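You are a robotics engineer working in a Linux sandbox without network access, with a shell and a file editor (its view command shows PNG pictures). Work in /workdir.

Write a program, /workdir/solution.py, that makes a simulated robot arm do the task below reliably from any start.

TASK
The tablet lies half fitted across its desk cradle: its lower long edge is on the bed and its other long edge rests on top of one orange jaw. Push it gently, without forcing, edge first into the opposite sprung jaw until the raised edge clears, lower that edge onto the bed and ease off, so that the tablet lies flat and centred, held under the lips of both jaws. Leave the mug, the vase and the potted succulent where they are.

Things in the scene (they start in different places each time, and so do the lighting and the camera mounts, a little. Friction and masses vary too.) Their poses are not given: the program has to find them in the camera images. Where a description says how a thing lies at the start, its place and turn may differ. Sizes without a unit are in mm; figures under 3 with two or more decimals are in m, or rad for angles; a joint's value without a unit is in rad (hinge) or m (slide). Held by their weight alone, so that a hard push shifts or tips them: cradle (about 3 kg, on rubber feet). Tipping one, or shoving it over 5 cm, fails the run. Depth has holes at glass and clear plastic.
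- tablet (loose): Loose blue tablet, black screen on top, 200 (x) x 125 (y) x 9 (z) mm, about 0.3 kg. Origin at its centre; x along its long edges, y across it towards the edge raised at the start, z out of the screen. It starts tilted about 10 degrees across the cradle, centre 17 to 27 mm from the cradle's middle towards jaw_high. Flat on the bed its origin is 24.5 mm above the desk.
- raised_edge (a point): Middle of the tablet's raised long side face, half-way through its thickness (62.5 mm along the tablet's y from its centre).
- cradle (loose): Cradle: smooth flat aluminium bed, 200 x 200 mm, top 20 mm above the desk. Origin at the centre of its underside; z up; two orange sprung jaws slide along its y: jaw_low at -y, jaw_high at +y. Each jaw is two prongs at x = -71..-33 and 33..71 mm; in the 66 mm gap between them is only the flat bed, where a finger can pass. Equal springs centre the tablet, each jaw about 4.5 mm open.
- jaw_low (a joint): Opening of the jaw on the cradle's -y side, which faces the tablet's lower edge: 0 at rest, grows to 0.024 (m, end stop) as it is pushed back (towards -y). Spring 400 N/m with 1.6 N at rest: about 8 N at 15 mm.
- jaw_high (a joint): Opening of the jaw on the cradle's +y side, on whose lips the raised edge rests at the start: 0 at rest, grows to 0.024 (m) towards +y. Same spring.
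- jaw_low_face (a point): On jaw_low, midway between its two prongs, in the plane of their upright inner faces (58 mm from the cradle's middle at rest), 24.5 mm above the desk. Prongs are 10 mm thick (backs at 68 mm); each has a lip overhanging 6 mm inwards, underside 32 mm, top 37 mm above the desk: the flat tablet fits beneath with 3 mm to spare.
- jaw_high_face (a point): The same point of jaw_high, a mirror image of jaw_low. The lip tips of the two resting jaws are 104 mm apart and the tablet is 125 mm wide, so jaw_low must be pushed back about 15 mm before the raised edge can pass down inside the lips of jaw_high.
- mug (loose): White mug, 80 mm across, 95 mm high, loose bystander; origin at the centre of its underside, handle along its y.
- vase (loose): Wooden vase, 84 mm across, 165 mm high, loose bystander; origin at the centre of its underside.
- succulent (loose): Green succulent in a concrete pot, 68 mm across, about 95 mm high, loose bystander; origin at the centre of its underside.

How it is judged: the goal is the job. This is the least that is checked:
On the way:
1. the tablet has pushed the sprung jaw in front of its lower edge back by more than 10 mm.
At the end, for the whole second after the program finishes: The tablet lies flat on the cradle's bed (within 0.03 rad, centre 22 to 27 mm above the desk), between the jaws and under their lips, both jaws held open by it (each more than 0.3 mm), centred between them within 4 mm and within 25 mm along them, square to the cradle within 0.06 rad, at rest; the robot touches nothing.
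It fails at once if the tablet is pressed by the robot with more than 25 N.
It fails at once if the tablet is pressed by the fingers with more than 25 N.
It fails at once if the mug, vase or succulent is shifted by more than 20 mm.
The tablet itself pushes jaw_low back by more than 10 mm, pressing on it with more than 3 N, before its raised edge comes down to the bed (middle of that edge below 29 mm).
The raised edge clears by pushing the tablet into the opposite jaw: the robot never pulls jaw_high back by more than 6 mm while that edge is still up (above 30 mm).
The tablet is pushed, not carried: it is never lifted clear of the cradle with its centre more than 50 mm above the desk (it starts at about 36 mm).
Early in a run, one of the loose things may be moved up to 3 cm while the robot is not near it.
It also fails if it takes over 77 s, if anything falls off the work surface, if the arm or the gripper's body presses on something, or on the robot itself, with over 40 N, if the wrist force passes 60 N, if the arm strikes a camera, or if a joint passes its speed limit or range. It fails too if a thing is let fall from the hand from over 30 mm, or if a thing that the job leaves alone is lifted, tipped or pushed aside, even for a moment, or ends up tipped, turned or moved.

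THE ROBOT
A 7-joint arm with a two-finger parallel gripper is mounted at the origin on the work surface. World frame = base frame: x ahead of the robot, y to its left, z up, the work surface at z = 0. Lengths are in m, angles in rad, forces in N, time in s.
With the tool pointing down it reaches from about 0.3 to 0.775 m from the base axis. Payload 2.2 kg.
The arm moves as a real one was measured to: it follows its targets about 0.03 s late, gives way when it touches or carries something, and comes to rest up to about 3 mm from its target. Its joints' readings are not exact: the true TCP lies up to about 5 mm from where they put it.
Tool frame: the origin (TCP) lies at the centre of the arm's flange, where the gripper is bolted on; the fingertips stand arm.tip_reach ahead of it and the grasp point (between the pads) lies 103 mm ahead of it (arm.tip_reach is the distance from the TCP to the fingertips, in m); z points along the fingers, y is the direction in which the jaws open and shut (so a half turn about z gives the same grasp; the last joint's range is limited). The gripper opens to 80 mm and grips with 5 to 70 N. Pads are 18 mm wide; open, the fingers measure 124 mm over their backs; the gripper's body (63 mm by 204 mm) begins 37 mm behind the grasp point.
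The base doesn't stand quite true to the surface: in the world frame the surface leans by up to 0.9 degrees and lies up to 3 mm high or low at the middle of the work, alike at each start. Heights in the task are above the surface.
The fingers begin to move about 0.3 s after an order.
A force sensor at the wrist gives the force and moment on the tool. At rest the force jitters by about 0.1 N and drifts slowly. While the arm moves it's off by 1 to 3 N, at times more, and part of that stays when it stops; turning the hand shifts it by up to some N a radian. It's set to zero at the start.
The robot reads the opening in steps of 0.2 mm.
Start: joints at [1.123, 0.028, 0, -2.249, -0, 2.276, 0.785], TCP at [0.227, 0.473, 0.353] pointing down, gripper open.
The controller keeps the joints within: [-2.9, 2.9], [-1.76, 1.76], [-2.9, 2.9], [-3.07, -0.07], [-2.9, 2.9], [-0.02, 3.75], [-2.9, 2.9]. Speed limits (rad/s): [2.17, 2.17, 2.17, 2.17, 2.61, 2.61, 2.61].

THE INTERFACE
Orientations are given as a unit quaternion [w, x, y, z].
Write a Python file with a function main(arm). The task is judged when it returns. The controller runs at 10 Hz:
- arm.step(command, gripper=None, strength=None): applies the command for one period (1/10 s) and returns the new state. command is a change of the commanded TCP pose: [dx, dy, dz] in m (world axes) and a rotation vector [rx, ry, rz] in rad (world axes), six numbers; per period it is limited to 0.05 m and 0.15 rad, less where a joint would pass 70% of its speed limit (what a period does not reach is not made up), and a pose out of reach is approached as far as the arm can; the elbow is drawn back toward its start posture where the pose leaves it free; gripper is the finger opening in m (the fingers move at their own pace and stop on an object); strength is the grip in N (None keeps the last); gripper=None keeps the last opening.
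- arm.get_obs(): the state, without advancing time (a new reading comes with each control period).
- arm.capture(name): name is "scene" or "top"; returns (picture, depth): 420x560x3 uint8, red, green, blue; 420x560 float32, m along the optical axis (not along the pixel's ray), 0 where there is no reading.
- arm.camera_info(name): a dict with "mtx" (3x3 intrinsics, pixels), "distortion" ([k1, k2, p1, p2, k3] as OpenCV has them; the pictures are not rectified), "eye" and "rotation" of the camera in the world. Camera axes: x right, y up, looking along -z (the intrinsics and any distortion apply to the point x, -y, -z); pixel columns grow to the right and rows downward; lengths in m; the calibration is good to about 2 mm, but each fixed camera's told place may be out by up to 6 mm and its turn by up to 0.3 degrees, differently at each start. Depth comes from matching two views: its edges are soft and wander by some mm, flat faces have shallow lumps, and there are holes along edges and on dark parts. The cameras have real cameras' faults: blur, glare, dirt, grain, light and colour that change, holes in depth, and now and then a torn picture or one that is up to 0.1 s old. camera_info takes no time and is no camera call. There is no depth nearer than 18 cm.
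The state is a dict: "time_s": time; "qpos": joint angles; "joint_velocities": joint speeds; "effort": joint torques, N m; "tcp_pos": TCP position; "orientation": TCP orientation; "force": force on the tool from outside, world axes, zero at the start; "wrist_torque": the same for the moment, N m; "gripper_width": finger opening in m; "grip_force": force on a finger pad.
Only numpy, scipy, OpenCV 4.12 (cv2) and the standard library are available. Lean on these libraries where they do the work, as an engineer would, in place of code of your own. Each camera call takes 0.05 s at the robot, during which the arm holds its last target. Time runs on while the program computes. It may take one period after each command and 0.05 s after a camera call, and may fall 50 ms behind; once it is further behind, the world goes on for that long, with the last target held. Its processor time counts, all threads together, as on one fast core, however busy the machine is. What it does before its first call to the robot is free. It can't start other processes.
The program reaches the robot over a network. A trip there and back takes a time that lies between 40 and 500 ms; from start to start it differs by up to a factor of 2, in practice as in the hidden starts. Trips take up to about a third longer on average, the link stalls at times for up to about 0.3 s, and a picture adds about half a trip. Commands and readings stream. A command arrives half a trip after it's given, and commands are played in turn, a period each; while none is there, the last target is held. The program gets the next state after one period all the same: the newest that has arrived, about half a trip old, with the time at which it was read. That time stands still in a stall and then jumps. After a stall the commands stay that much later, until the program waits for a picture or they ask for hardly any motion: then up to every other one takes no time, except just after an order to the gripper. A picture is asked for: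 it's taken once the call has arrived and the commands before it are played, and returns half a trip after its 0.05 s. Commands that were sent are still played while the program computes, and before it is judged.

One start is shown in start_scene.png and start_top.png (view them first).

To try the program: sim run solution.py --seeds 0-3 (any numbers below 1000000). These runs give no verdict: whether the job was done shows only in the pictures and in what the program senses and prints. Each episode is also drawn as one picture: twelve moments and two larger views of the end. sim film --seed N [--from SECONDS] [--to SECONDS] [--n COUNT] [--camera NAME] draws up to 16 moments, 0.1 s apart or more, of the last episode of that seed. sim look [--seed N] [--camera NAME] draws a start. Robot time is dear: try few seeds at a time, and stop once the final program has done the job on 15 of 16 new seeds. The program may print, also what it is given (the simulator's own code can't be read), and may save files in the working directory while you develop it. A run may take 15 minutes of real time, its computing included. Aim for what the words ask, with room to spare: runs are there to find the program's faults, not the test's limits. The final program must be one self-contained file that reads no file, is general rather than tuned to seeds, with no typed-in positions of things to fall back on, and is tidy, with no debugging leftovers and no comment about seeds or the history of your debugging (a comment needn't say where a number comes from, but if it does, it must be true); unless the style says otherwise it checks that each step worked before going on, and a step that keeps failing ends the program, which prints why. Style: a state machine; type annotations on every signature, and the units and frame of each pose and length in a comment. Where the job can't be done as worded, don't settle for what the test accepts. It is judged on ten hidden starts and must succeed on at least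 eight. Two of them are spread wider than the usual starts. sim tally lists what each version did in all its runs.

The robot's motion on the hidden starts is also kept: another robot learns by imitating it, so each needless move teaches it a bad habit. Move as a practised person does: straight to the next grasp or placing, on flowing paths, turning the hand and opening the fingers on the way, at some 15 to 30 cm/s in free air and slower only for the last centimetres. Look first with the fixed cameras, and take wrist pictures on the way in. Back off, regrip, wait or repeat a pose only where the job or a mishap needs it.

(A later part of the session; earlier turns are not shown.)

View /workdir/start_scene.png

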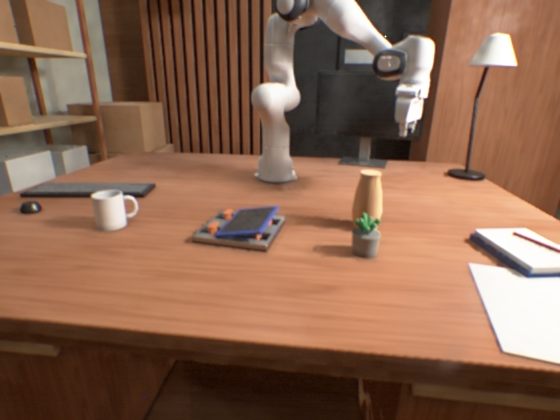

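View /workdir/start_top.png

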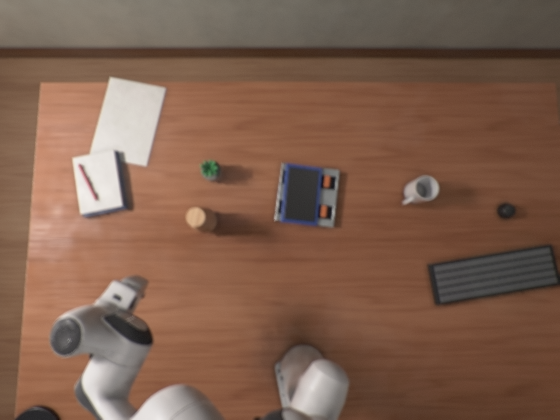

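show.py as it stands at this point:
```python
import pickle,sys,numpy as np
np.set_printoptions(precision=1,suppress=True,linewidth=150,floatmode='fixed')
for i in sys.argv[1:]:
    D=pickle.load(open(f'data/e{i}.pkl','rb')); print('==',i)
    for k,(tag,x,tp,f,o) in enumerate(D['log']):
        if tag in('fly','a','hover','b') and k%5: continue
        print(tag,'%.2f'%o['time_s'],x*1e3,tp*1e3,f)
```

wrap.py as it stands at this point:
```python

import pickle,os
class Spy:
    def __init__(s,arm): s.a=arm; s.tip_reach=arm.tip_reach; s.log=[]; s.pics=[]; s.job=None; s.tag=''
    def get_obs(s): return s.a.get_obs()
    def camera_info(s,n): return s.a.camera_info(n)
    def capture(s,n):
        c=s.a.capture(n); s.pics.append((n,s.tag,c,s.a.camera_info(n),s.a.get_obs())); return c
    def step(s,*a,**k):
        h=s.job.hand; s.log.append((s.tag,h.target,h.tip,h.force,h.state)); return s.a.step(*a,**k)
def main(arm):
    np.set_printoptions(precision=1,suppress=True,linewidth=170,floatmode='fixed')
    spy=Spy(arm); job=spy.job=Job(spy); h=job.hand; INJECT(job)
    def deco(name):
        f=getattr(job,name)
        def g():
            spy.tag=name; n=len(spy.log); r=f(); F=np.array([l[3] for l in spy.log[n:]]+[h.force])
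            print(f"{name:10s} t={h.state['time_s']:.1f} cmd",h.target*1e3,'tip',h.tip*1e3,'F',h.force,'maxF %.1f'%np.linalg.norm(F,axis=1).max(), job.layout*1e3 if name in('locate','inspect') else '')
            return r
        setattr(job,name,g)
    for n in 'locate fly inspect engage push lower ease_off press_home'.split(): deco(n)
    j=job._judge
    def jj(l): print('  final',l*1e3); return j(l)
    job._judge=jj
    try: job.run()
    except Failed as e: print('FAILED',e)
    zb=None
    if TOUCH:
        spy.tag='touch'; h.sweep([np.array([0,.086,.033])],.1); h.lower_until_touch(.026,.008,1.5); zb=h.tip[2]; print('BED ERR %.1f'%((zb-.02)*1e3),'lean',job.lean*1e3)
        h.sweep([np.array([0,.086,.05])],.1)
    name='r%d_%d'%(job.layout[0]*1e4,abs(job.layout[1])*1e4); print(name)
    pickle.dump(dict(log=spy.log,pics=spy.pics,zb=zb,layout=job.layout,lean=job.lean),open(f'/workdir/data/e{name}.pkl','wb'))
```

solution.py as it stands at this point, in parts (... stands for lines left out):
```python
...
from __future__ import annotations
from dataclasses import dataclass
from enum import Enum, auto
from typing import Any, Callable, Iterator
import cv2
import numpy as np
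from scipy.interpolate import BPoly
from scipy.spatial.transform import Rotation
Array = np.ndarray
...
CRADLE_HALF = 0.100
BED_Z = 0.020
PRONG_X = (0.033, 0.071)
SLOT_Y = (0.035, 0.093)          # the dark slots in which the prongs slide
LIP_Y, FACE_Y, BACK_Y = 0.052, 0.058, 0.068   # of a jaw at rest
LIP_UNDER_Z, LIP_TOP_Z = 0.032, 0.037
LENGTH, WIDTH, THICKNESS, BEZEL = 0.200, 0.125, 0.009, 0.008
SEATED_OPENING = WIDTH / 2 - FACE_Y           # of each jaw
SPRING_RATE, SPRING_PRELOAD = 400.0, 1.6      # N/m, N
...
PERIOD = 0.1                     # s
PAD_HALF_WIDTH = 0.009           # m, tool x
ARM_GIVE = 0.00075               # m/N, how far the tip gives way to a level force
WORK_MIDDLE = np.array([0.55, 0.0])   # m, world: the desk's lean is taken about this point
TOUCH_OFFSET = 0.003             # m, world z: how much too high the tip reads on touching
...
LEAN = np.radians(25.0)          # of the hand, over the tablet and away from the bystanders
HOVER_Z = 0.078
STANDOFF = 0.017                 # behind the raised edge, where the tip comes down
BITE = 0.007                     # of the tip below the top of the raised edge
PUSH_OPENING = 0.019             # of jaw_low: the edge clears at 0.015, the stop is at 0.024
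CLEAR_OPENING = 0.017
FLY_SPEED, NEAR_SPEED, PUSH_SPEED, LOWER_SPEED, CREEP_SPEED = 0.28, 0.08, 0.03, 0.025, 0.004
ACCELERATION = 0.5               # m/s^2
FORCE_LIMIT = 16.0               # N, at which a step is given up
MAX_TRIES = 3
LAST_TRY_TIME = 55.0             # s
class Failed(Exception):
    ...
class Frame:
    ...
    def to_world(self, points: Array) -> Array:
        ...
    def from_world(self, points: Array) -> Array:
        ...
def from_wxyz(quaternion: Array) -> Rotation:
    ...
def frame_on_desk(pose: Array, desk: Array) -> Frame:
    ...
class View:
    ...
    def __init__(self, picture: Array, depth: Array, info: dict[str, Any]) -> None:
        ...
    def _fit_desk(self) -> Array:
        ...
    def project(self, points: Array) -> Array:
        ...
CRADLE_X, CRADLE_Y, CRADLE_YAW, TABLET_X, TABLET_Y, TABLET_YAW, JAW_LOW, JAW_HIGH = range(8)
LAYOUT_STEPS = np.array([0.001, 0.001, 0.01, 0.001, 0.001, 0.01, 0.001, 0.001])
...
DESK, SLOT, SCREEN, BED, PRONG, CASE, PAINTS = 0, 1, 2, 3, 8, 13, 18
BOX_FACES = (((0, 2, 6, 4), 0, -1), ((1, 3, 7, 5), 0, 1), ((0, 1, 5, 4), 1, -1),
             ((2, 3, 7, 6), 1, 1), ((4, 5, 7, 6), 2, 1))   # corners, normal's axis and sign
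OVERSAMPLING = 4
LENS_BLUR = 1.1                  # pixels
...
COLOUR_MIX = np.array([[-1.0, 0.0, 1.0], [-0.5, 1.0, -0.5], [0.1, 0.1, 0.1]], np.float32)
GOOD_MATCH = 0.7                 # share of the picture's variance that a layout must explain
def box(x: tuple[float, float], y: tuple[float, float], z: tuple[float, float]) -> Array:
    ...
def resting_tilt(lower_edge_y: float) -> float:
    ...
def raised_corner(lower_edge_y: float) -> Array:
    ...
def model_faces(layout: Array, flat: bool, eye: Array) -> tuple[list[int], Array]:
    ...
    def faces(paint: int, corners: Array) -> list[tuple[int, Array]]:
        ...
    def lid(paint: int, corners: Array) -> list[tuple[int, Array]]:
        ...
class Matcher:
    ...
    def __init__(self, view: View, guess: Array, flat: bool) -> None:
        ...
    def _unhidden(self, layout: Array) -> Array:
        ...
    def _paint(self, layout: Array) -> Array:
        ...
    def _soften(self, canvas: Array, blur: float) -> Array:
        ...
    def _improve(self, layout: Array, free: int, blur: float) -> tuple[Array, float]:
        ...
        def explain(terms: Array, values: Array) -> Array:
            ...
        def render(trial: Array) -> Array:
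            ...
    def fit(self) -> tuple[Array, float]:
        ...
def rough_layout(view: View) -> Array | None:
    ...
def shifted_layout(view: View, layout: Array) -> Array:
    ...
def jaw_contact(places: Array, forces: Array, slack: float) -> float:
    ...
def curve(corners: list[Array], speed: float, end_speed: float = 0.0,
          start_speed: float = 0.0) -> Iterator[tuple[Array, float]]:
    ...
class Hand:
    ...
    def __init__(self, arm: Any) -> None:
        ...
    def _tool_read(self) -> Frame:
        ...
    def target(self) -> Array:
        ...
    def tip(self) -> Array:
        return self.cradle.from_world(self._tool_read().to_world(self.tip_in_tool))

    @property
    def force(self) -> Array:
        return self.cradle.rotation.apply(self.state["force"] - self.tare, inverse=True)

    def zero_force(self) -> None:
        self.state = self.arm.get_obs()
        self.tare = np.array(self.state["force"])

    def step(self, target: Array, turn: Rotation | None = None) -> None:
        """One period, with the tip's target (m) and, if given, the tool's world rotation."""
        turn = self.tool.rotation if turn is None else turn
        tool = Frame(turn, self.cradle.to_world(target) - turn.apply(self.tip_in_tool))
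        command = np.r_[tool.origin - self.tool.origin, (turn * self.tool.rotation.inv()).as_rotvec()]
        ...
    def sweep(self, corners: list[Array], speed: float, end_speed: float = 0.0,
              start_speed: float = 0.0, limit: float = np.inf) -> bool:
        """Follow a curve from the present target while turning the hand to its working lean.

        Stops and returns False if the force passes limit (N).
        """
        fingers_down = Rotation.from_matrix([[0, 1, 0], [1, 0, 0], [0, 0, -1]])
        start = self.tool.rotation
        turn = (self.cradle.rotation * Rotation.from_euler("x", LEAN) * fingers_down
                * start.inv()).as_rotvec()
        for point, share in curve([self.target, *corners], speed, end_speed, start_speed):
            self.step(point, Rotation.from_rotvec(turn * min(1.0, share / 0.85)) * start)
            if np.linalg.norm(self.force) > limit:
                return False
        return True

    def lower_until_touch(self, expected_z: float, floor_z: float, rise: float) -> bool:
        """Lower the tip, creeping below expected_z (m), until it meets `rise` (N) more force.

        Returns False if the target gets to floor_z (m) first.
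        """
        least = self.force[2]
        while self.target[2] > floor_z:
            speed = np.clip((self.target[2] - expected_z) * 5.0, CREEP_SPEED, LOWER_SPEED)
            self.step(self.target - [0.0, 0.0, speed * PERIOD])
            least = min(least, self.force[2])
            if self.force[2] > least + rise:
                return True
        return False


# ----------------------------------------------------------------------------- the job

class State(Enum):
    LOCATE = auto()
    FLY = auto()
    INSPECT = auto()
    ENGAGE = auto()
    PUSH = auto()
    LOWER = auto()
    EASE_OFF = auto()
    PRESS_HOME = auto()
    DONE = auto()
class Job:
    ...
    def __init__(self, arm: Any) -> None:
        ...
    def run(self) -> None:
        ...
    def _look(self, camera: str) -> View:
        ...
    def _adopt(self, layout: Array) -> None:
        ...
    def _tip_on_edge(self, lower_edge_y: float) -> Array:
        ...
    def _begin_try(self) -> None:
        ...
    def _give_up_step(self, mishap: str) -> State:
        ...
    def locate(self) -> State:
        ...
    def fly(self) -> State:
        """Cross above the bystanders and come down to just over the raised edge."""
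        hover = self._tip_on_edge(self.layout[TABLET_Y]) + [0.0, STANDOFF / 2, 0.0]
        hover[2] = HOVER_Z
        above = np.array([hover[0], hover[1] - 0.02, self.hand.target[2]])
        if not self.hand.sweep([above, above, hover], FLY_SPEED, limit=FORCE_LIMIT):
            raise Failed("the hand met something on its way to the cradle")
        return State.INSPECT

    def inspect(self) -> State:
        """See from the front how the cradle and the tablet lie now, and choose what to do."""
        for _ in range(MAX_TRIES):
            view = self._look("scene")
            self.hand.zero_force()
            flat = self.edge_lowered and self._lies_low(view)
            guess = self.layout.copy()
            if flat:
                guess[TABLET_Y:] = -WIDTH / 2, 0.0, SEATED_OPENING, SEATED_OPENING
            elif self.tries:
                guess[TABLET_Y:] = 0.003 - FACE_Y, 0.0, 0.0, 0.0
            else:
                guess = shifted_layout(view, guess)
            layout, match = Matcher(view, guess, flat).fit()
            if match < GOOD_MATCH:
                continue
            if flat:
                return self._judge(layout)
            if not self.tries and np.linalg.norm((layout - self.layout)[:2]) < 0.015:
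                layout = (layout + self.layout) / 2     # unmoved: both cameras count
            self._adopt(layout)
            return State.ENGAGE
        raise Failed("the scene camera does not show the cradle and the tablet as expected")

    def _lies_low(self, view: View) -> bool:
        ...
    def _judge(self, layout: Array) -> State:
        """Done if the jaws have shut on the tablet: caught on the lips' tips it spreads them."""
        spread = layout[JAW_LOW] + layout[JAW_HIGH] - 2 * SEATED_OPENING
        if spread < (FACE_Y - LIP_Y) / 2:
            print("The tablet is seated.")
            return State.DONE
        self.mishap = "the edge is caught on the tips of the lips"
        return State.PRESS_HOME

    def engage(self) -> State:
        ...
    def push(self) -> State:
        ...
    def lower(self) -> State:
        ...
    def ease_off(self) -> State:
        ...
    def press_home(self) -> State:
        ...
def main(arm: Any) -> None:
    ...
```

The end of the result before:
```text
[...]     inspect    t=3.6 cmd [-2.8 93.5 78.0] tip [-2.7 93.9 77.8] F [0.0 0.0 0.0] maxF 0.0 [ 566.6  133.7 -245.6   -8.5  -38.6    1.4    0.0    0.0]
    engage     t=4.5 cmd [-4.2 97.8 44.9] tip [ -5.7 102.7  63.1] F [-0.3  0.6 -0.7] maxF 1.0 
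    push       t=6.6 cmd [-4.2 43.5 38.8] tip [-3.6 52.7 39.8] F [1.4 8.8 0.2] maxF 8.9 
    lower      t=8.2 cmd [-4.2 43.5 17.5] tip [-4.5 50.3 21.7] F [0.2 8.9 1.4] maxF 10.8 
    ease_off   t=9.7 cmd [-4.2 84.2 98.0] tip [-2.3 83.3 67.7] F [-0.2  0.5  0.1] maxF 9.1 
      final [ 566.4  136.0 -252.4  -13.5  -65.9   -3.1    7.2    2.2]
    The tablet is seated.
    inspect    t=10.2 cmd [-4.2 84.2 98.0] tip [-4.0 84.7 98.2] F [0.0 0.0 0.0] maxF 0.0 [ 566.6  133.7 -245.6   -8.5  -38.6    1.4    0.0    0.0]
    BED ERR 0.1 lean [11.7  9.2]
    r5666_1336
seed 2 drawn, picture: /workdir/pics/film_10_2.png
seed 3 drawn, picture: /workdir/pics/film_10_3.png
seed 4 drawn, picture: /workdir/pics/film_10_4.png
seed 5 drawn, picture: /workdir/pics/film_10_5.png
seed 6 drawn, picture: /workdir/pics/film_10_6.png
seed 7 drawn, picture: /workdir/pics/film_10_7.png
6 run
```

```bash
cd /workdir; python3 show.py r6014_404 r6134_692 | grep -v '^fly'
```

View /workdir/pics/film_10_7.png

```text
== r6014_404
engage 4.34 [-1.8 94.0 78.0] [-1.6 94.4 77.7] [0.0 0.0 0.0]
engage 4.60 [-1.6 96.0 76.6] [-1.6 94.4 77.7] [-0.2 -0.1 -0.1]
engage 4.69 [-1.2 99.9 71.0] [-1.6 94.4 77.7] [-0.0  0.0 -0.1]
engage 4.80 [ -1.0 101.1  63.2] [-1.6 94.4 77.7] [-0.2 -0.1  0.0]
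engage 4.88 [ -1.0 101.2  55.3] [-1.6 94.4 77.7] [ 0.0 -0.0  0.1]
engage 4.99 [ -1.0 100.4  47.5] [-2.3 95.7 77.4] [-0.3 -0.3 -0.0]
push 5.04 [-1.0 96.5 44.6] [-2.7 97.2 76.7] [-0.4  0.1  0.5]
push 5.19 [-1.0 93.5 44.6] [ -2.6 101.6  66.4] [-0.5  0.4  0.1]
push 5.27 [-1.0 90.5 44.6] [ -2.6 101.7  58.4] [ 0.3  0.2 -0.0]
push 5.39 [-1.0 87.5 44.6] [ -2.1 100.6  48.5] [-0.8  0.2 -0.2]
push 5.48 [-1.0 84.5 44.6] [-1.6 98.3 44.3] [-0.1  0.4 -0.8]
push 5.58 [-1.0 81.5 43.9] [-0.5 94.9 43.6] [-0.0  0.3 -0.3]
push 5.67 [-1.0 78.5 43.3] [ 0.3 92.1 44.1] [0.0 0.0 0.0]
push 5.80 [-1.0 75.5 42.7] [-0.2 88.7 44.3] [-0.2  1.1 -0.1]
push 5.88 [-1.0 72.5 42.1] [-0.5 86.9 44.1] [-0.4  0.8 -0.4]
push 6.00 [-1.0 69.5 41.4] [-0.4 83.0 43.5] [-0.2  0.6 -0.5]
push 6.09 [-1.0 66.5 40.8] [-0.3 80.0 42.9] [-0.1  1.1 -0.5]
push 6.20 [-1.0 63.5 40.4] [-0.3 76.9 42.2] [-0.1  1.3 -0.1]
push 6.29 [-1.0 60.5 39.9] [-0.4 74.2 41.7] [-0.5  0.7  0.2]
push 6.39 [-1.0 57.5 39.5] [-0.7 72.3 41.3] [-0.6  2.5  0.6]
push 6.50 [-1.0 54.5 39.0] [-0.9 70.5 41.0] [-0.9  4.2  0.5]
push 6.59 [-1.0 51.5 38.8] [-0.9 68.3 40.7] [-1.0  4.8  0.4]
push 6.68 [-1.0 48.5 38.8] [-0.9 65.9 40.3] [-0.5  5.5  0.4]
push 6.78 [-1.0 47.3 38.8] [-0.9 63.8 40.0] [-0.2  6.7 -0.1]
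push 6.90 [-1.0 47.0 38.8] [-0.9 61.1 39.6] [0.5 8.2 0.3]
push 6.99 [-1.0 47.0 38.8] [-0.8 58.9 39.4] [ 0.9  8.8 -0.1]
lower 7.09 [-1.0 47.0 38.8] [-0.8 56.5 39.2] [ 0.4  9.2 -0.5]
lower 7.20 [-1.0 47.0 36.3] [-0.8 54.9 39.4] [ 0.6  9.8 -0.2]
lower 7.30 [-1.0 47.0 33.8] [-0.8 54.8 39.7] [ 1.1 10.0 -0.1]
lower 7.38 [-1.0 47.0 31.3] [-0.8 54.8 39.7] [ 1.0  9.8 -0.4]
lower 7.44 [-1.0 47.0 28.8] [-0.8 54.8 39.8] [ 1.1  9.8 -0.4]
lower 7.56 [-1.0 47.0 26.3] [-0.9 54.7 39.9] [ 1.5 10.2  0.1]
lower 7.69 [-1.0 47.0 23.8] [-1.2 54.5 37.1] [ 2.9 10.6  0.0]
lower 7.77 [-1.0 47.0 21.8] [-1.2 54.5 34.4] [ 3.3 10.4 -0.5]
lower 7.90 [-1.0 47.0 20.8] [-1.2 54.6 30.7] [ 3.0 11.4 -1.0]
lower 7.98 [-1.0 47.0 20.3] [-1.2 54.6 28.9] [ 2.6 11.3 -1.0]
lower 8.08 [-1.0 47.0 19.9] [-1.2 54.5 26.4] [ 2.8 10.5 -1.5]
lower 8.20 [-1.0 47.0 19.5] [-1.2 54.4 23.4] [ 3.1 10.6 -1.8]
ease_off 8.29 [-1.0 47.0 19.1] [-1.1 54.4 22.4] [0.8 9.5 0.7]
ease_off 8.39 [-1.0 48.7 20.1] [-1.1 54.4 22.4] [ 1.2 10.3 -0.0]
ease_off 8.48 [-1.0 52.7 20.9] [-1.1 54.4 22.4] [0.4 9.7 0.9]
ease_off 8.57 [-1.0 56.8 21.4] [-1.0 54.4 22.4] [0.3 9.7 1.5]
ease_off 8.68 [-1.0 60.9 21.7] [-1.0 54.4 22.3] [0.0 9.3 2.6]
ease_off 8.74 [-1.0 65.0 22.0] [-1.0 54.5 22.4] [0.2 8.4 1.5]
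ease_off 8.90 [-1.0 69.1 22.2] [-1.2 56.7 22.6] [ 2.4  7.5 -1.2]
ease_off 9.00 [-1.0 73.2 22.4] [-1.3 60.9 22.8] [ 2.3  6.3 -1.8]
ease_off 9.10 [-1.0 77.0 25.4] [-1.4 64.1 22.7] [ 1.9  4.8 -1.1]
ease_off 9.20 [-1.0 80.4 34.4] [-1.5 66.4 22.9] [-0.1  1.8  0.1]
ease_off 9.28 [-1.0 83.1 48.0] [-1.7 67.9 23.1] [ 0.1 -0.0 -0.4]
ease_off 9.40 [-1.0 85.2 63.0] [-1.8 72.1 23.4] [-0.6  0.1 -0.2]
ease_off 9.50 [-1.0 86.7 77.8] [-1.5 76.8 24.8] [-0.3 -0.1 -0.6]
ease_off 9.59 [-1.0 87.6 89.0] [-0.2 80.5 29.8] [-0.5 -0.3 -0.8]
ease_off 9.68 [-1.0 88.0 95.8] [ 1.1 83.8 41.6] [ 0.0 -0.0 -0.3]
touch 10.39 [-1.0 88.2 98.0] [-0.9 89.1 98.1] [0.0 0.0 0.0]
touch 10.65 [-1.0 88.1 95.8] [-0.9 89.1 98.1] [-0.2 -0.1  0.0]
touch 10.75 [-0.9 87.9 89.1] [-0.9 89.1 98.1] [-0.1  0.1 -0.0]
touch 10.86 [-0.7 87.6 79.7] [-0.9 89.1 98.1] [-0.0  0.0  0.1]
touch 10.96 [-0.6 87.3 70.2] [-1.0 89.1 98.0] [0.0 0.0 0.5]
touch 11.05 [-0.4 86.9 60.8] [-1.5 88.9 96.4] [-0.3  0.6  1.3]
touch 11.16 [-0.3 86.6 51.3] [-2.2 87.7 88.4] [ 0.0 -0.2  1.2]
touch 11.25 [-0.1 86.3 41.9] [-2.3 87.1 78.0] [-0.3  0.1 -0.6]
touch 11.37 [-0.0 86.1 35.2] [-1.7 86.9 66.8] [-0.9  0.2 -0.0]
touch 11.46 [ 0.0 86.0 33.0] [-1.5 86.6 59.0] [0.3 0.5 0.2]
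touch 11.57 [ 0.0 86.0 30.5] [-1.4 86.1 49.7] [-0.1 -0.2 -1.4]
touch 11.67 [ 0.0 86.0 28.3] [-1.2 86.1 43.9] [ 0.6  0.7 -0.0]
touch 11.75 [ 0.0 86.0 27.1] [-1.3 86.0 37.9] [ 0.3  0.7 -0.2]
touch 11.86 [ 0.0 86.0 26.6] [-1.0 85.7 31.6] [ 0.1 -0.3 -0.9]
touch 11.94 [ 0.0 86.0 26.2] [-0.6 86.0 31.0] [ 0.4 -0.1  0.2]
touch 12.01 [ 0.0 86.0 28.1] [-0.6 86.2 31.0] [0.3 0.0 0.5]
touch 12.17 [ 0.0 86.0 33.8] [-1.0 86.0 27.6] [ 0.1  0.3 -0.0]
touch 12.25 [ 0.0 86.0 42.3] [-0.8 86.0 26.5] [ 0.2  0.7 -0.7]
touch 12.36 [-0.0 86.0 48.1] [-0.6 86.1 26.8] [0.3 0.3 0.2]
== r6134_692
engage 3.99 [-3.4 93.2 78.0] [-3.1 93.5 77.4] [0.0 0.0 0.0]
engage 4.25 [-3.7 94.9 77.2] [-2.9 93.4 77.6] [-0.3  0.4 -0.0]
engage 4.37 [-4.4 99.5 74.0] [-2.9 93.4 77.6] [-0.2  0.2  0.1]
engage 4.47 [ -4.8 102.3  67.8] [-3.0 93.7 77.5] [-0.2 -0.3  0.5]
engage 4.55 [ -4.9 103.1  60.9] [-3.0 95.7 76.9] [-0.2  0.0  0.5]
engage 4.66 [ -5.0 103.1  53.9] [ -3.6 100.2  74.2] [0.1 0.4 0.7]
engage 4.74 [ -5.0 102.1  47.1] [ -4.9 103.4  69.8] [-0.4  0.7  0.3]
push 4.85 [-5.0 98.6 45.1] [ -5.8 104.5  61.0] [-0.5  1.1 -0.8]
push 4.95 [-5.0 95.6 45.1] [ -6.2 103.7  53.3] [-1.2  0.3 -0.5]
push 5.05 [-5.0 92.6 45.1] [ -5.8 102.4  47.2] [ 0.2  0.0 -0.8]
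push 5.15 [-5.0 89.6 45.1] [-5.6 99.3 44.2] [ 0.1  0.2 -0.7]
push 5.26 [-5.0 86.6 45.1] [-4.9 95.0 44.8] [ 0.3 -0.4  0.0]
push 5.33 [-5.0 83.6 44.4] [-4.6 93.0 45.0] [ 0.2 -0.2  0.3]
push 5.45 [-5.0 80.6 43.8] [-5.2 90.0 44.9] [0.2 0.1 0.2]
push 5.53 [-5.0 77.6 43.2] [-5.2 88.0 45.0] [-0.1  0.7 -0.4]
push 5.67 [-5.0 74.6 42.5] [-5.5 83.8 45.0] [-0.1  0.5  0.2]
push 5.77 [-5.0 71.6 41.9] [-5.7 80.8 44.6] [-0.1  0.5  0.4]
push 5.87 [-5.0 68.6 41.2] [-5.6 78.4 44.0] [-0.1  1.0  0.4]
push 5.94 [-5.0 65.6 40.7] [-5.5 76.4 43.6] [0.0 1.1 0.2]
push 6.06 [-5.0 62.6 40.2] [-5.5 72.7 42.9] [-0.6  0.7  1.0]
push 6.16 [-5.0 59.6 39.8] [-5.6 70.9 42.6] [-0.8  3.2  1.7]
push 6.24 [-5.0 56.6 39.3] [-5.6 69.7 42.4] [-1.1  4.1  2.0]
push 6.37 [-5.0 53.6 38.9] [-5.5 66.7 41.9] [-1.0  5.4  2.0]
push 6.46 [-5.0 50.6 38.8] [-5.5 64.4 41.5] [-0.9  5.8  2.4]
push 6.54 [-5.0 47.6 38.8] [-5.5 62.6 41.3] [-1.4  6.9  2.7]
push 6.66 [-5.0 46.4 38.8] [-5.4 60.1 40.9] [-1.4  8.7  3.2]
push 6.76 [-5.0 46.1 38.8] [-5.4 57.8 40.6] [-1.0  9.2  2.8]
push 6.84 [-5.0 46.1 38.8] [-5.5 55.7 40.2] [-0.8  9.4 -0.1]
lower 6.97 [-5.0 46.1 38.8] [-5.5 53.9 39.1] [-0.6  9.9 -0.1]
lower 7.06 [-5.0 46.1 36.3] [-5.5 53.9 39.2] [-0.8  9.3  0.2]
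lower 7.13 [-5.0 46.1 33.8] [-5.5 53.9 39.4] [-0.7  9.1 -0.2]
lower 7.22 [-5.0 46.1 31.3] [-5.4 53.8 39.6] [-1.1  9.1 -0.1]
lower 7.32 [-5.0 46.1 28.8] [-5.5 53.9 39.3] [-1.1  9.5  0.6]
lower 7.47 [-5.0 46.1 26.3] [-5.5 54.6 34.8] [ 0.2 10.4 -0.1]
lower 7.57 [-5.0 46.1 23.8] [-5.5 55.0 31.6] [ 0.3 10.3 -0.8]
lower 7.67 [-5.0 46.1 21.8] [-5.5 54.8 29.4] [ 0.1 10.3 -0.3]
lower 7.74 [-5.0 46.1 20.8] [-5.5 54.7 27.9] [ 0.2 10.1 -0.4]
lower 7.85 [-5.0 46.1 20.3] [-5.5 54.7 25.2] [ 0.2  9.9 -0.5]
ease_off 7.95 [-5.0 46.1 19.9] [-5.3 54.7 23.7] [-2.5 10.5  3.4]
ease_off 8.04 [-5.0 47.7 21.1] [-5.4 54.7 23.7] [-1.2 10.4  3.9]
ease_off 8.16 [-5.0 51.9 22.1] [-5.4 54.7 23.6] [-1.9 10.2  5.1]
ease_off 8.26 [-5.0 56.1 22.6] [-5.3 54.7 23.6] [-2.6 10.2  6.1]
ease_off 8.34 [-5.0 60.3 23.0] [-5.3 54.8 23.7] [-2.6  8.5  4.0]
ease_off 8.46 [-5.0 64.5 23.3] [-5.1 55.5 23.6] [-3.5  5.0  5.0]
ease_off 8.56 [-5.0 68.7 23.5] [-4.9 59.4 23.7] [-2.1  4.7  3.0]
ease_off 8.67 [-5.0 73.0 23.7] [-4.6 63.7 23.8] [-2.0  3.8  2.8]
ease_off 8.74 [-5.0 76.7 26.6] [-4.6 65.3 23.8] [-1.9  1.6  2.1]
ease_off 8.85 [-5.0 80.1 35.4] [-4.4 67.6 23.7] [-0.5 -0.1  0.1]
ease_off 8.96 [-5.0 82.9 48.8] [-4.2 72.2 23.4] [ 0.5 -0.2 -0.3]
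ease_off 9.03 [-5.0 84.9 63.7] [-4.0 75.6 23.9] [ 0.3  0.6 -1.0]
ease_off 9.14 [-5.0 86.4 78.3] [-3.3 79.4 29.4] [ 0.3 -0.3 -1.2]
ease_off 9.27 [-5.0 87.3 89.2] [-2.7 82.9 45.8] [-0.7  0.3 -0.8]
ease_off 9.37 [-5.0 87.8 95.8] [-2.6 85.1 62.7] [-0.6  0.3  0.2]
touch 9.93 [-5.0 88.0 98.0] [-4.4 88.3 98.0] [0.0 0.0 0.0]
touch 10.16 [-4.8 87.9 95.8] [-4.4 88.4 98.0] [0.1 0.1 0.0]
touch 10.26 [-4.3 87.7 89.1] [-4.4 88.4 98.0] [ 0.1 -0.1  0.2]
touch 10.36 [-3.6 87.4 79.7] [-4.4 88.4 98.0] [ 0.0 -0.1  0.2]
touch 10.44 [-2.9 87.1 70.2] [-4.6 88.4 97.6] [-0.4 -0.0  0.3]
touch 10.56 [-2.1 86.8 60.8] [-5.3 88.3 92.5] [-0.1  0.7  1.2]
touch 10.64 [-1.4 86.6 51.3] [-5.2 88.1 83.9] [-0.7 -0.0 -0.2]
touch 10.75 [-0.7 86.3 41.9] [-4.3 87.8 71.3] [ 0.4  0.5 -1.1]
touch 10.81 [-0.2 86.1 35.2] [-3.6 87.5 65.7] [-0.2  0.6 -0.5]
touch 10.96 [-0.0 86.0 33.0] [-2.5 87.1 53.1] [-0.3  0.3  0.4]
touch 11.04 [-0.0 86.0 30.5] [-2.0 86.9 45.2] [-0.3  0.1  0.4]
touch 11.08 [ 0.0 86.0 28.3] [-1.8 86.8 41.2] [ 0.1  0.7 -1.0]
touch 11.26 [-0.0 86.0 27.1] [-0.5 86.5 31.7] [-0.0  0.0 -0.8]
touch 11.36 [-0.0 86.0 26.6] [-0.2 86.5 31.8] [-0.0  0.1  0.2]
touch 11.46 [-0.0 86.0 26.2] [-0.6 86.5 30.1] [-0.5  0.0 -0.0]
touch 11.56 [-0.0 86.0 25.8] [-0.8 86.5 27.3] [-0.2  0.2 -0.4]
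touch 11.66 [-0.0 86.0 25.4] [-0.5 86.6 26.6] [-0.0  0.2 -0.2]
touch 11.75 [-0.0 86.0 25.0] [-0.2 86.5 26.9] [-0.0  0.1 -0.2]
touch 11.85 [-0.0 86.0 24.6] [-0.3 86.4 26.8] [-0.1  0.1 -0.2]
touch 11.95 [-0.0 86.0 24.2] [-0.4 86.4 26.2] [ 0.2  0.3 -0.3]
touch 12.06 [-0.0 86.0 23.8] [-0.5 86.4 25.6] [-0.1  0.2 -0.1]
touch 12.14 [-0.0 86.0 23.4] [-0.5 86.5 25.3] [ 0.1  0.2 -0.1]
touch 12.25 [-0.0 86.0 23.0] [-0.5 86.4 25.0] [ 0.1  0.1 -0.0]
touch 12.32 [-0.0 86.0 22.6] [-0.5 86.4 24.7] [ 0.2  0.1 -0.1]
touch 12.44 [-0.0 86.0 22.2] [-0.5 86.4 24.2] [ 0.0  0.0 -0.0]
touch 12.56 [-0.0 86.0 21.8] [-0.5 86.4 23.7] [0.1 0.2 0.0]
touch 12.66 [-0.0 86.0 21.4] [-0.5 86.4 23.3] [ 0.0  0.2 -0.1]
touch 12.76 [-0.0 86.0 21.0] [-0.5 86.4 22.9] [-0.2  0.1 -0.2]
touch 12.83 [-0.0 86.0 20.6] [-0.5 86.4 22.6] [-0.2  0.0 -0.0]
touch 12.95 [-0.0 86.0 20.2] [-0.5 86.4 22.1] [ 0.1  0.3 -0.2]
touch 13.06 [-0.0 86.0 19.8] [-0.5 86.4 21.7] [-0.1  0.2 -0.2]
touch 13.16 [-0.0 86.0 19.4] [-0.5 86.4 21.3] [-0.1  0.3 -0.2]
touch 13.26 [-0.0 86.0 19.0] [-0.5 86.4 20.9] [-0.3  0.0 -0.4]
touch 13.34 [-0.0 86.0 18.6] [-0.5 86.4 20.6] [-0.2  0.2  0.0]
touch 13.46 [-0.0 86.0 18.2] [-0.5 86.4 20.1] [0.1 0.2 0.2]
touch 13.56 [-0.0 86.0 17.8] [-0.5 86.4 20.0] [-0.3  0.2  0.5]
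touch 13.65 [-0.0 86.0 19.7] [-0.5 86.4 19.9] [-0.1  0.3  1.1]
touch 13.72 [-0.0 86.0 25.3] [-0.4 86.4 19.8] [-0.5  0.1  1.6]
touch 13.86 [-0.0 86.0 33.9] [-0.4 86.4 19.7] [-0.7  0.1  2.4]
touch 13.96 [-0.0 86.0 42.4] [-0.2 86.4 20.0] [-0.9  0.3  1.1]
touch 14.05 [ 0.0 86.0 48.1] [ 0.8 86.3 22.0] [-1.0  0.7 -0.6]
```

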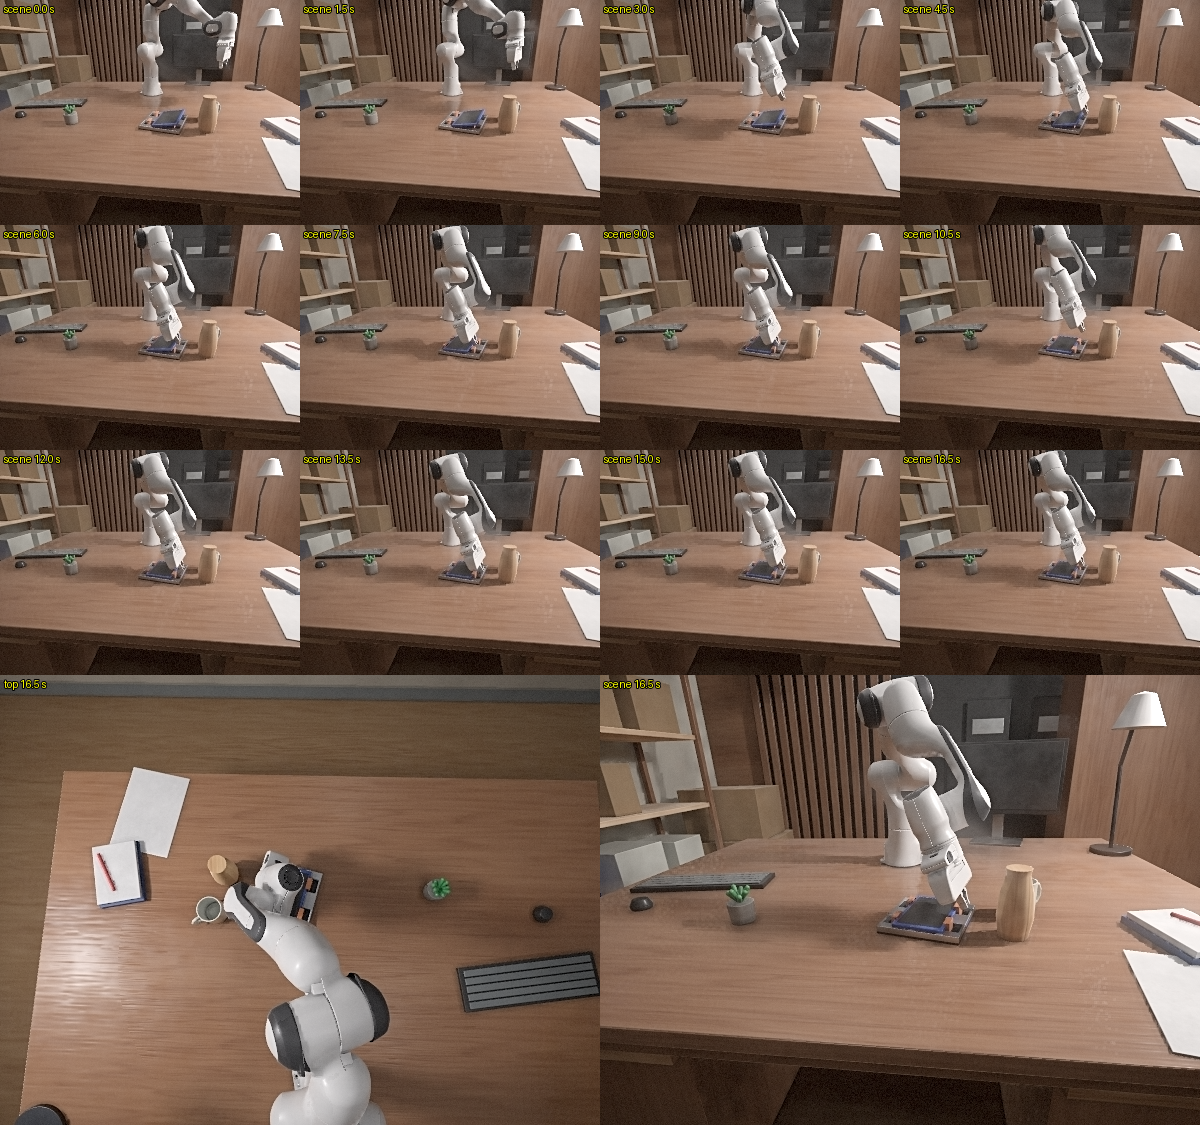

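```bash
cd /workdir; python3 - <<'E'
s=open('solution.py').read()
def rep(a,b):
    global s
    assert a in s,a
    s=s.replace(a,b)
rep('''    def zero_force(self) -> None:
        self.state = self.arm.get_obs()
        self.tare = np.array(self.state["force"])
''','''    def take_stock(self) -> None:
        """At rest in free air: zero the force, and start afresh if the arm fell short."""
        self.state = self.arm.get_obs()
        for _ in range(10):
            if np.linalg.norm(self.tip - self.target) < 0.002:
                break
            self.step(self.target)
        else:
            self.tool = self._tool_read()
        self.tare = np.array(self.state["force"])

    def choose_side(self) -> None:
        """Push with whichever side of the fingers needs the lesser turn of the hand."""
        tool_x = (self.cradle.rotation.inv() * self.tool.rotation).apply([1.0, 0.0, 0.0])
        self.tip_in_tool[0] = -np.copysign(PAD_HALF_WIDTH, tool_x[1])
''')
rep('''        fingers_down = Rotation.from_matrix([[0, 1, 0], [1, 0, 0], [0, 0, -1]])
''','''        side = -np.sign(self.tip_in_tool[0])
        fingers_down = Rotation.from_matrix([[0, side, 0], [side, 0, 0], [0, 0, -1]])
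''')
rep('''        Returns False if the target gets to floor_z (m) first.
        """
        least = self.force[2]
        while self.target[2] > floor_z:
            speed = np.clip((self.target[2] - expected_z) * 5.0, CREEP_SPEED, LOWER_SPEED)
            self.step(self.target - [0.0, 0.0, speed * PERIOD])
            least = min(least, self.force[2])
            if self.force[2] > least + rise:
                return True
''','''        Well above expected_z the arm moves faster and reads less truly, so it takes more
        force there. Returns False if the target gets to floor_z (m) first.
        """
        before = self.force[2]
        while self.target[2] > floor_z:
            speed = np.clip((self.target[2] - expected_z) * 5.0, CREEP_SPEED, LOWER_SPEED)
            self.step(self.target - [0.0, 0.0, speed * PERIOD])
            early = self.tip[2] > expected_z + 0.005
            if self.force[2] - before > rise + 3.5 * early:
                return True
''')
rep("rise=2.5)","rise=1.5)")
rep("self.hand.zero_force()","self.hand.take_stock()")
rep('''        hover = self._tip''','''        self.hand.choose_side()
        hover = self._tip''')
rep("FLY_SPEED, limit=FORCE_LIMIT)","FLY_SPEED, limit=1.5 * FORCE_LIMIT)")
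rep("spread < (FACE_Y - LIP_Y) / 2","spread < (FACE_Y - LIP_Y) * 2 / 3")
open('solution.py','w').write(s)
s=open('wrap.py').read()
a=s.index("    if TOUCH:"); b=s.index("    name=")
s=s[:a]+'''    if TOUCH:
        spy.tag='away'; u=h.target+[0,0,.15]; h.sweep([u,u,h.cradle.from_world(np.array([.36,.42,.26]))],.3); v=job._look('top')
        g=job.layout.copy(); g[4:]=-.0625,0,.0045,.0045; l,m=Matcher(v,g,True).fit(); l,m=Matcher(v,l,True).fit()
        v0=View(*spy.pics[0][2],spy.pics[0][3]); l0,m=Matcher(v0,rough_layout(v0),False).fit()
        d=frame_on_desk(l0,v.desk).from_world(frame_on_desk(l,v.desk).origin)
        print('TOP',l*1e3,'cradle shift',d*1e3,'jaw_low moved %.1f'%((l[6]-d[1])*1e3))
'''+s[b:]
s=s.replace("    j=job._judge\n","""    ff=Matcher.fit
    def fit(s):
        l,m=ff(s); print('  match %.2f'%m); return l,m
    Matcher.fit=fit
    j=job._judge
""")
open('wrap.py','w').write(s)
E
(cat solution.py wrap.py; echo "TOUCH=True
def INJECT(j): pass") > dev.py; sim run dev.py --seeds 9-12 | grep -v drawn;  sim run dev.py --seeds 4 | grep -v drawn
```

```text
seed 9: ran (15.6 s, 0.88 s of it while the program computed)
  peaks (forces smoothed over 0.04 s; joint_speed as a share of its limit): {'wrist_N': 11.26, 'joint_speed': 0.46}
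  printed:
      match 0.91
    locate     t=0.0 cmd [-339.9  548.4  236.3] tip [-339.9  548.4  236.3] F [0.0 0.0 0.0] maxF 0.0 [692.8  21.8 255.8   4.4 -34.4  14.7   0.0   0.0]
    fly        t=3.5 cmd [ 2.2 98.2 78.0] tip [  1.2  93.7 115.9] F [-0.4 -0.4 -2.3] maxF 3.8 
      match 0.91
    inspect    t=4.2 cmd [ 5.0 97.3 78.0] tip [ 5.7 97.6 77.8] F [0.0 0.0 0.0] maxF 0.0 [689.5  21.8 251.8   1.4 -34.5  17.7   0.0   0.0]
    engage     t=4.9 cmd [  0.7 101.6  45.9] tip [  3.1 104.1  72.6] F [-0.4  0.1  1.1] maxF 1.1 
    push       t=7.2 cmd [ 0.7 44.5 38.8] tip [ 0.5 52.8 39.1] F [-0.7  8.7 -0.6] maxF 8.7 
    lower      t=8.3 cmd [ 0.7 44.5 19.5] tip [ 0.7 53.0 22.8] F [-2.6 10.0  1.8] maxF 10.5 
    ease_off   t=9.8 cmd [ 0.7 86.0 98.0] tip [ 3.1 82.5 58.1] F [-0.1 -0.8  0.7] maxF 11.4 
      match 0.91
      final [685.8  21.5 250.5  -4.1 -63.1   1.9   4.7   4.6]
    The tablet is seated.
    inspect    t=10.5 cmd [ 0.7 86.0 98.0] tip [ 1.3 86.3 97.8] F [0.0 0.0 0.0] maxF 0.0 [689.5  21.8 251.8   1.4 -34.5  17.7   0.0   0.0]
      match 0.89
      match 0.89
      match 0.91
    TOP [695.1  22.8 247.6  -0.3 -63.1  -4.7   6.0   1.8] cradle shift [ 2.5  0.4 -0.0] jaw_low moved 5.6
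    r6894_218
seed 10: ran (16.23 s, 0.85 s of it while the program computed)
  peaks (forces smoothed over 0.04 s; joint_speed as a share of its limit): {'wrist_N': 10.65, 'joint_speed': 0.4}
  printed:
      match 0.94
    locate     t=0.0 cmd [-553.9  453.2  234.2] tip [-553.9  453.2  234.2] F [0.0 0.0 0.0] maxF 0.0 [ 609.3 -136.6 -318.5    2.0  -39.9   18.1    0.0    0.0]
    fly        t=3.8 cmd [ 1.0 93.1 78.0] tip [ -1.2  90.8 103.1] F [ 0.2 -0.7  0.2] maxF 3.8 
      match 0.87
    inspect    t=4.4 cmd [-0.8 89.3 78.0] tip [-0.5 89.5 77.6] F [0.0 0.0 0.0] maxF 0.0 [ 611.8 -133.4 -322.6   -0.8  -43.1   20.5    0.0    0.0]
    engage     t=5.2 cmd [-0.4 93.5 43.9] tip [-0.9 95.8 73.2] F [-0.1 -0.6  0.3] maxF 0.9 
    push       t=7.3 cmd [-0.4 43.0 38.8] tip [-0.0 52.2 40.1] F [1.4 8.7 0.3] maxF 8.8 
    lower      t=8.9 cmd [-0.4 43.0 17.5] tip [-0.2 50.9 22.0] F [-0.0  9.1  2.5] maxF 10.5 
    ease_off   t=10.4 cmd [-0.4 83.8 98.0] tip [ 2.0 80.3 50.4] F [ 1.4  0.2 -1.1] maxF 10.4 
      match 0.90
      final [ 612.2 -131.3 -320.5   -3.9  -64.2    2.7    6.1    3.4]
    The tablet is seated.
    inspect    t=11.0 cmd [-0.4 83.8 98.0] tip [-0.1 84.4 98.0] F [0.0 0.0 0.0] maxF 0.0 [ 611.8 -133.4 -322.6   -0.8  -43.1   20.5    0.0    0.0]
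      match 0.95
      match 0.95
      match 0.94
    TOP [ 609.6 -135.9 -319.3   -2.1  -63.4    0.0    6.2    3.0] cradle shift [ 0.1  0.7 -0.0] jaw_low moved 5.5
    r6118_1333
seed 11: ran (14.77 s, 0.86 s of it while the program computed)
  peaks (forces smoothed over 0.04 s; joint_speed as a share of its limit): {'wrist_N': 10.3, 'joint_speed': 0.46}
  printed:
      match 0.89
    locate     t=0.0 cmd [-518.2  394.5  234.7] tip [-518.2  394.5  234.7] F [0.0 0.0 0.0] maxF 0.0 [ 537.9 -104.3 -417.7   -6.4  -33.6  -18.2    0.0    0.0]
    fly        t=3.5 cmd [-3.2 99.0 78.0] tip [-5.5 96.9 98.9] F [ 0.2 -0.6  0.2] maxF 3.6 
      match 0.90
    inspect    t=4.0 cmd [-9.4 98.7 78.0] tip [-9.2 99.1 77.7] F [0.0 0.0 0.0] maxF 0.0 [ 543.0 -106.3 -424.4   -9.2  -35.3  -15.7    0.0    0.0]
    engage     t=4.8 cmd [ -4.6 100.9  45.7] tip [ -6.1 105.8  63.3] F [-0.2  0.5 -0.1] maxF 1.0 
    push       t=6.8 cmd [-4.6 48.0 38.8] tip [-4.0 57.0 39.4] F [ 1.2  9.0 -1.5] maxF 9.2 
    lower      t=7.8 cmd [-4.6 48.0 19.9] tip [-4.9 55.4 22.8] F [0.2 8.4 4.2] maxF 10.2 
    ease_off   t=9.3 cmd [-4.6 88.3 98.0] tip [-3.1 87.9 76.5] F [-0.5  0.0 -0.2] maxF 9.4 
      match 0.93
      final [ 548.5 -106.1 -425.9  -11.8  -65.9    2.3    7.1    2.2]
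    The tablet is seated.
    inspect    t=9.8 cmd [-4.6 88.3 98.0] tip [-4.5 89.2 98.2] F [0.0 0.0 0.0] maxF 0.0 [ 543.0 -106.3 -424.4   -9.2  -35.3  -15.7    0.0    0.0]
      match 0.88
      match 0.88
      match 0.89
    TOP [ 539.2 -104.4 -420.1   -8.1  -63.0   -1.7    6.6    3.5] cradle shift [ 1.2  0.4 -0.0] jaw_low moved 6.1
    r5430_1062
seed 12: ran (14.79 s, 0.76 s of it while the program computed)
  peaks (forces smoothed over 0.04 s; joint_speed as a share of its limit): {'wrist_N': 11.17, 'joint_speed': 0.71}
  printed:
      match 0.92
    locate     t=0.0 cmd [-288.9  245.6  234.9] tip [-288.9  245.6  234.9] F [0.0 0.0 0.0] maxF 0.0 [ 431.2  148.7 -293.2   -3.9  -40.1  -13.4    0.0    0.0]
    fly        t=2.6 cmd [-2.0 93.0 78.0] tip [ -6.7  91.0 106.3] F [-1.6  1.1 -0.8] maxF 2.4 
      match 0.90
    inspect    t=4.2 cmd [-7.3 94.7 86.7] tip [-7.3 94.7 86.7] F [0.0 0.0 0.0] maxF 0.8 [ 433.7  148.3 -297.0   -6.1  -42.0  -11.4    0.0    0.0]
    engage     t=4.9 cmd [-3.1 94.6 44.1] tip [-4.6 98.0 61.6] F [ 0.0 -0.4  0.0] maxF 1.2 
    push       t=6.8 cmd [-3.1 41.4 38.8] tip [-3.9 49.7 40.2] F [-0.3  9.5  0.3] maxF 9.5 
    lower      t=8.7 cmd [-3.1 41.4 16.7] tip [-4.1 48.4 21.6] F [ 0.6 10.2  1.9] maxF 11.2 
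    ease_off   t=10.1 cmd [-3.1 83.0 98.0] tip [-2.4 82.5 77.4] F [0.4 0.0 0.3] maxF 10.5 
      match 0.93
      final [ 435.6  144.7 -286.6   -9.5  -63.5   11.1    4.3    4.8]
    The tablet is seated.
    inspect    t=10.6 cmd [-3.1 83.0 98.0] tip [-3.5 82.8 98.8] F [0.0 0.0 0.0] maxF 0.0 [ 433.7  148.3 -297.0   -6.1  -42.0  -11.4    0.0    0.0]
      match 0.93
      match 0.93
      match 0.92
    TOP [ 431.3  147.9 -293.1   -3.4  -63.5   -1.8    4.9    4.9] cradle shift [ 0.3 -0.7  0.0] jaw_low moved 5.6
    r4336_1482
4 run
seed 4: ran (15.87 s, 0.89 s of it while the program computed)
  peaks (forces smoothed over 0.04 s; joint_speed as a share of its limit): {'wrist_N': 10.91, 'joint_speed': 0.4}
  printed:
      match 0.94
    locate     t=0.0 cmd [-536.4  330.5  235.3] tip [-536.4  330.5  235.3] F [0.0 0.0 0.0] maxF 0.0 [ 599.2  -40.3 -382.1    0.4  -38.3  -13.9    0.0    0.0]
    fly        t=3.7 cmd [ 0.2 94.6 78.0] tip [ -2.0  89.5 115.3] F [-0.2  0.6 -1.1] maxF 2.8 
      match 0.87
    inspect    t=4.3 cmd [-1.8 94.0 78.0] tip [-1.6 94.4 77.7] F [0.0 0.0 0.0] maxF 0.0 [ 601.5  -40.4 -380.6   -2.0  -39.9  -18.3    0.0    0.0]
    engage     t=5.0 cmd [-1.0 96.5 44.6] tip [-2.7 97.2 76.7] F [-0.4  0.1  0.5] maxF 0.6 
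    push       t=7.1 cmd [-1.0 47.0 38.8] tip [-0.8 56.5 39.2] F [ 0.4  9.2 -0.5] maxF 9.2 
    lower      t=8.6 cmd [-1.0 47.0 17.9] tip [-1.0 54.4 22.4] F [0.3 9.7 1.5] maxF 11.8 
    ease_off   t=10.1 cmd [-1.0 88.3 98.0] tip [ 1.2 86.6 60.9] F [-0.8 -0.3 -0.4] maxF 10.1 
      match 0.90
      final [ 603.7  -39.9 -379.5   -5.7  -64.9   -0.3    6.8    2.7]
    The tablet is seated.
    inspect    t=10.7 cmd [-1.0 88.3 98.0] tip [-0.9 89.1 98.1] F [0.0 0.0 0.0] maxF 0.0 [ 601.5  -40.4 -380.6   -2.0  -39.9  -18.3    0.0    0.0]
      match 0.94
      match 0.94
      match 0.94
    TOP [ 599.2  -40.5 -379.7    0.6  -63.1   -4.3    5.2    4.5] cradle shift [ 0.0 -0.2  0.0] jaw_low moved 5.4
    r6014_404
1 run
```

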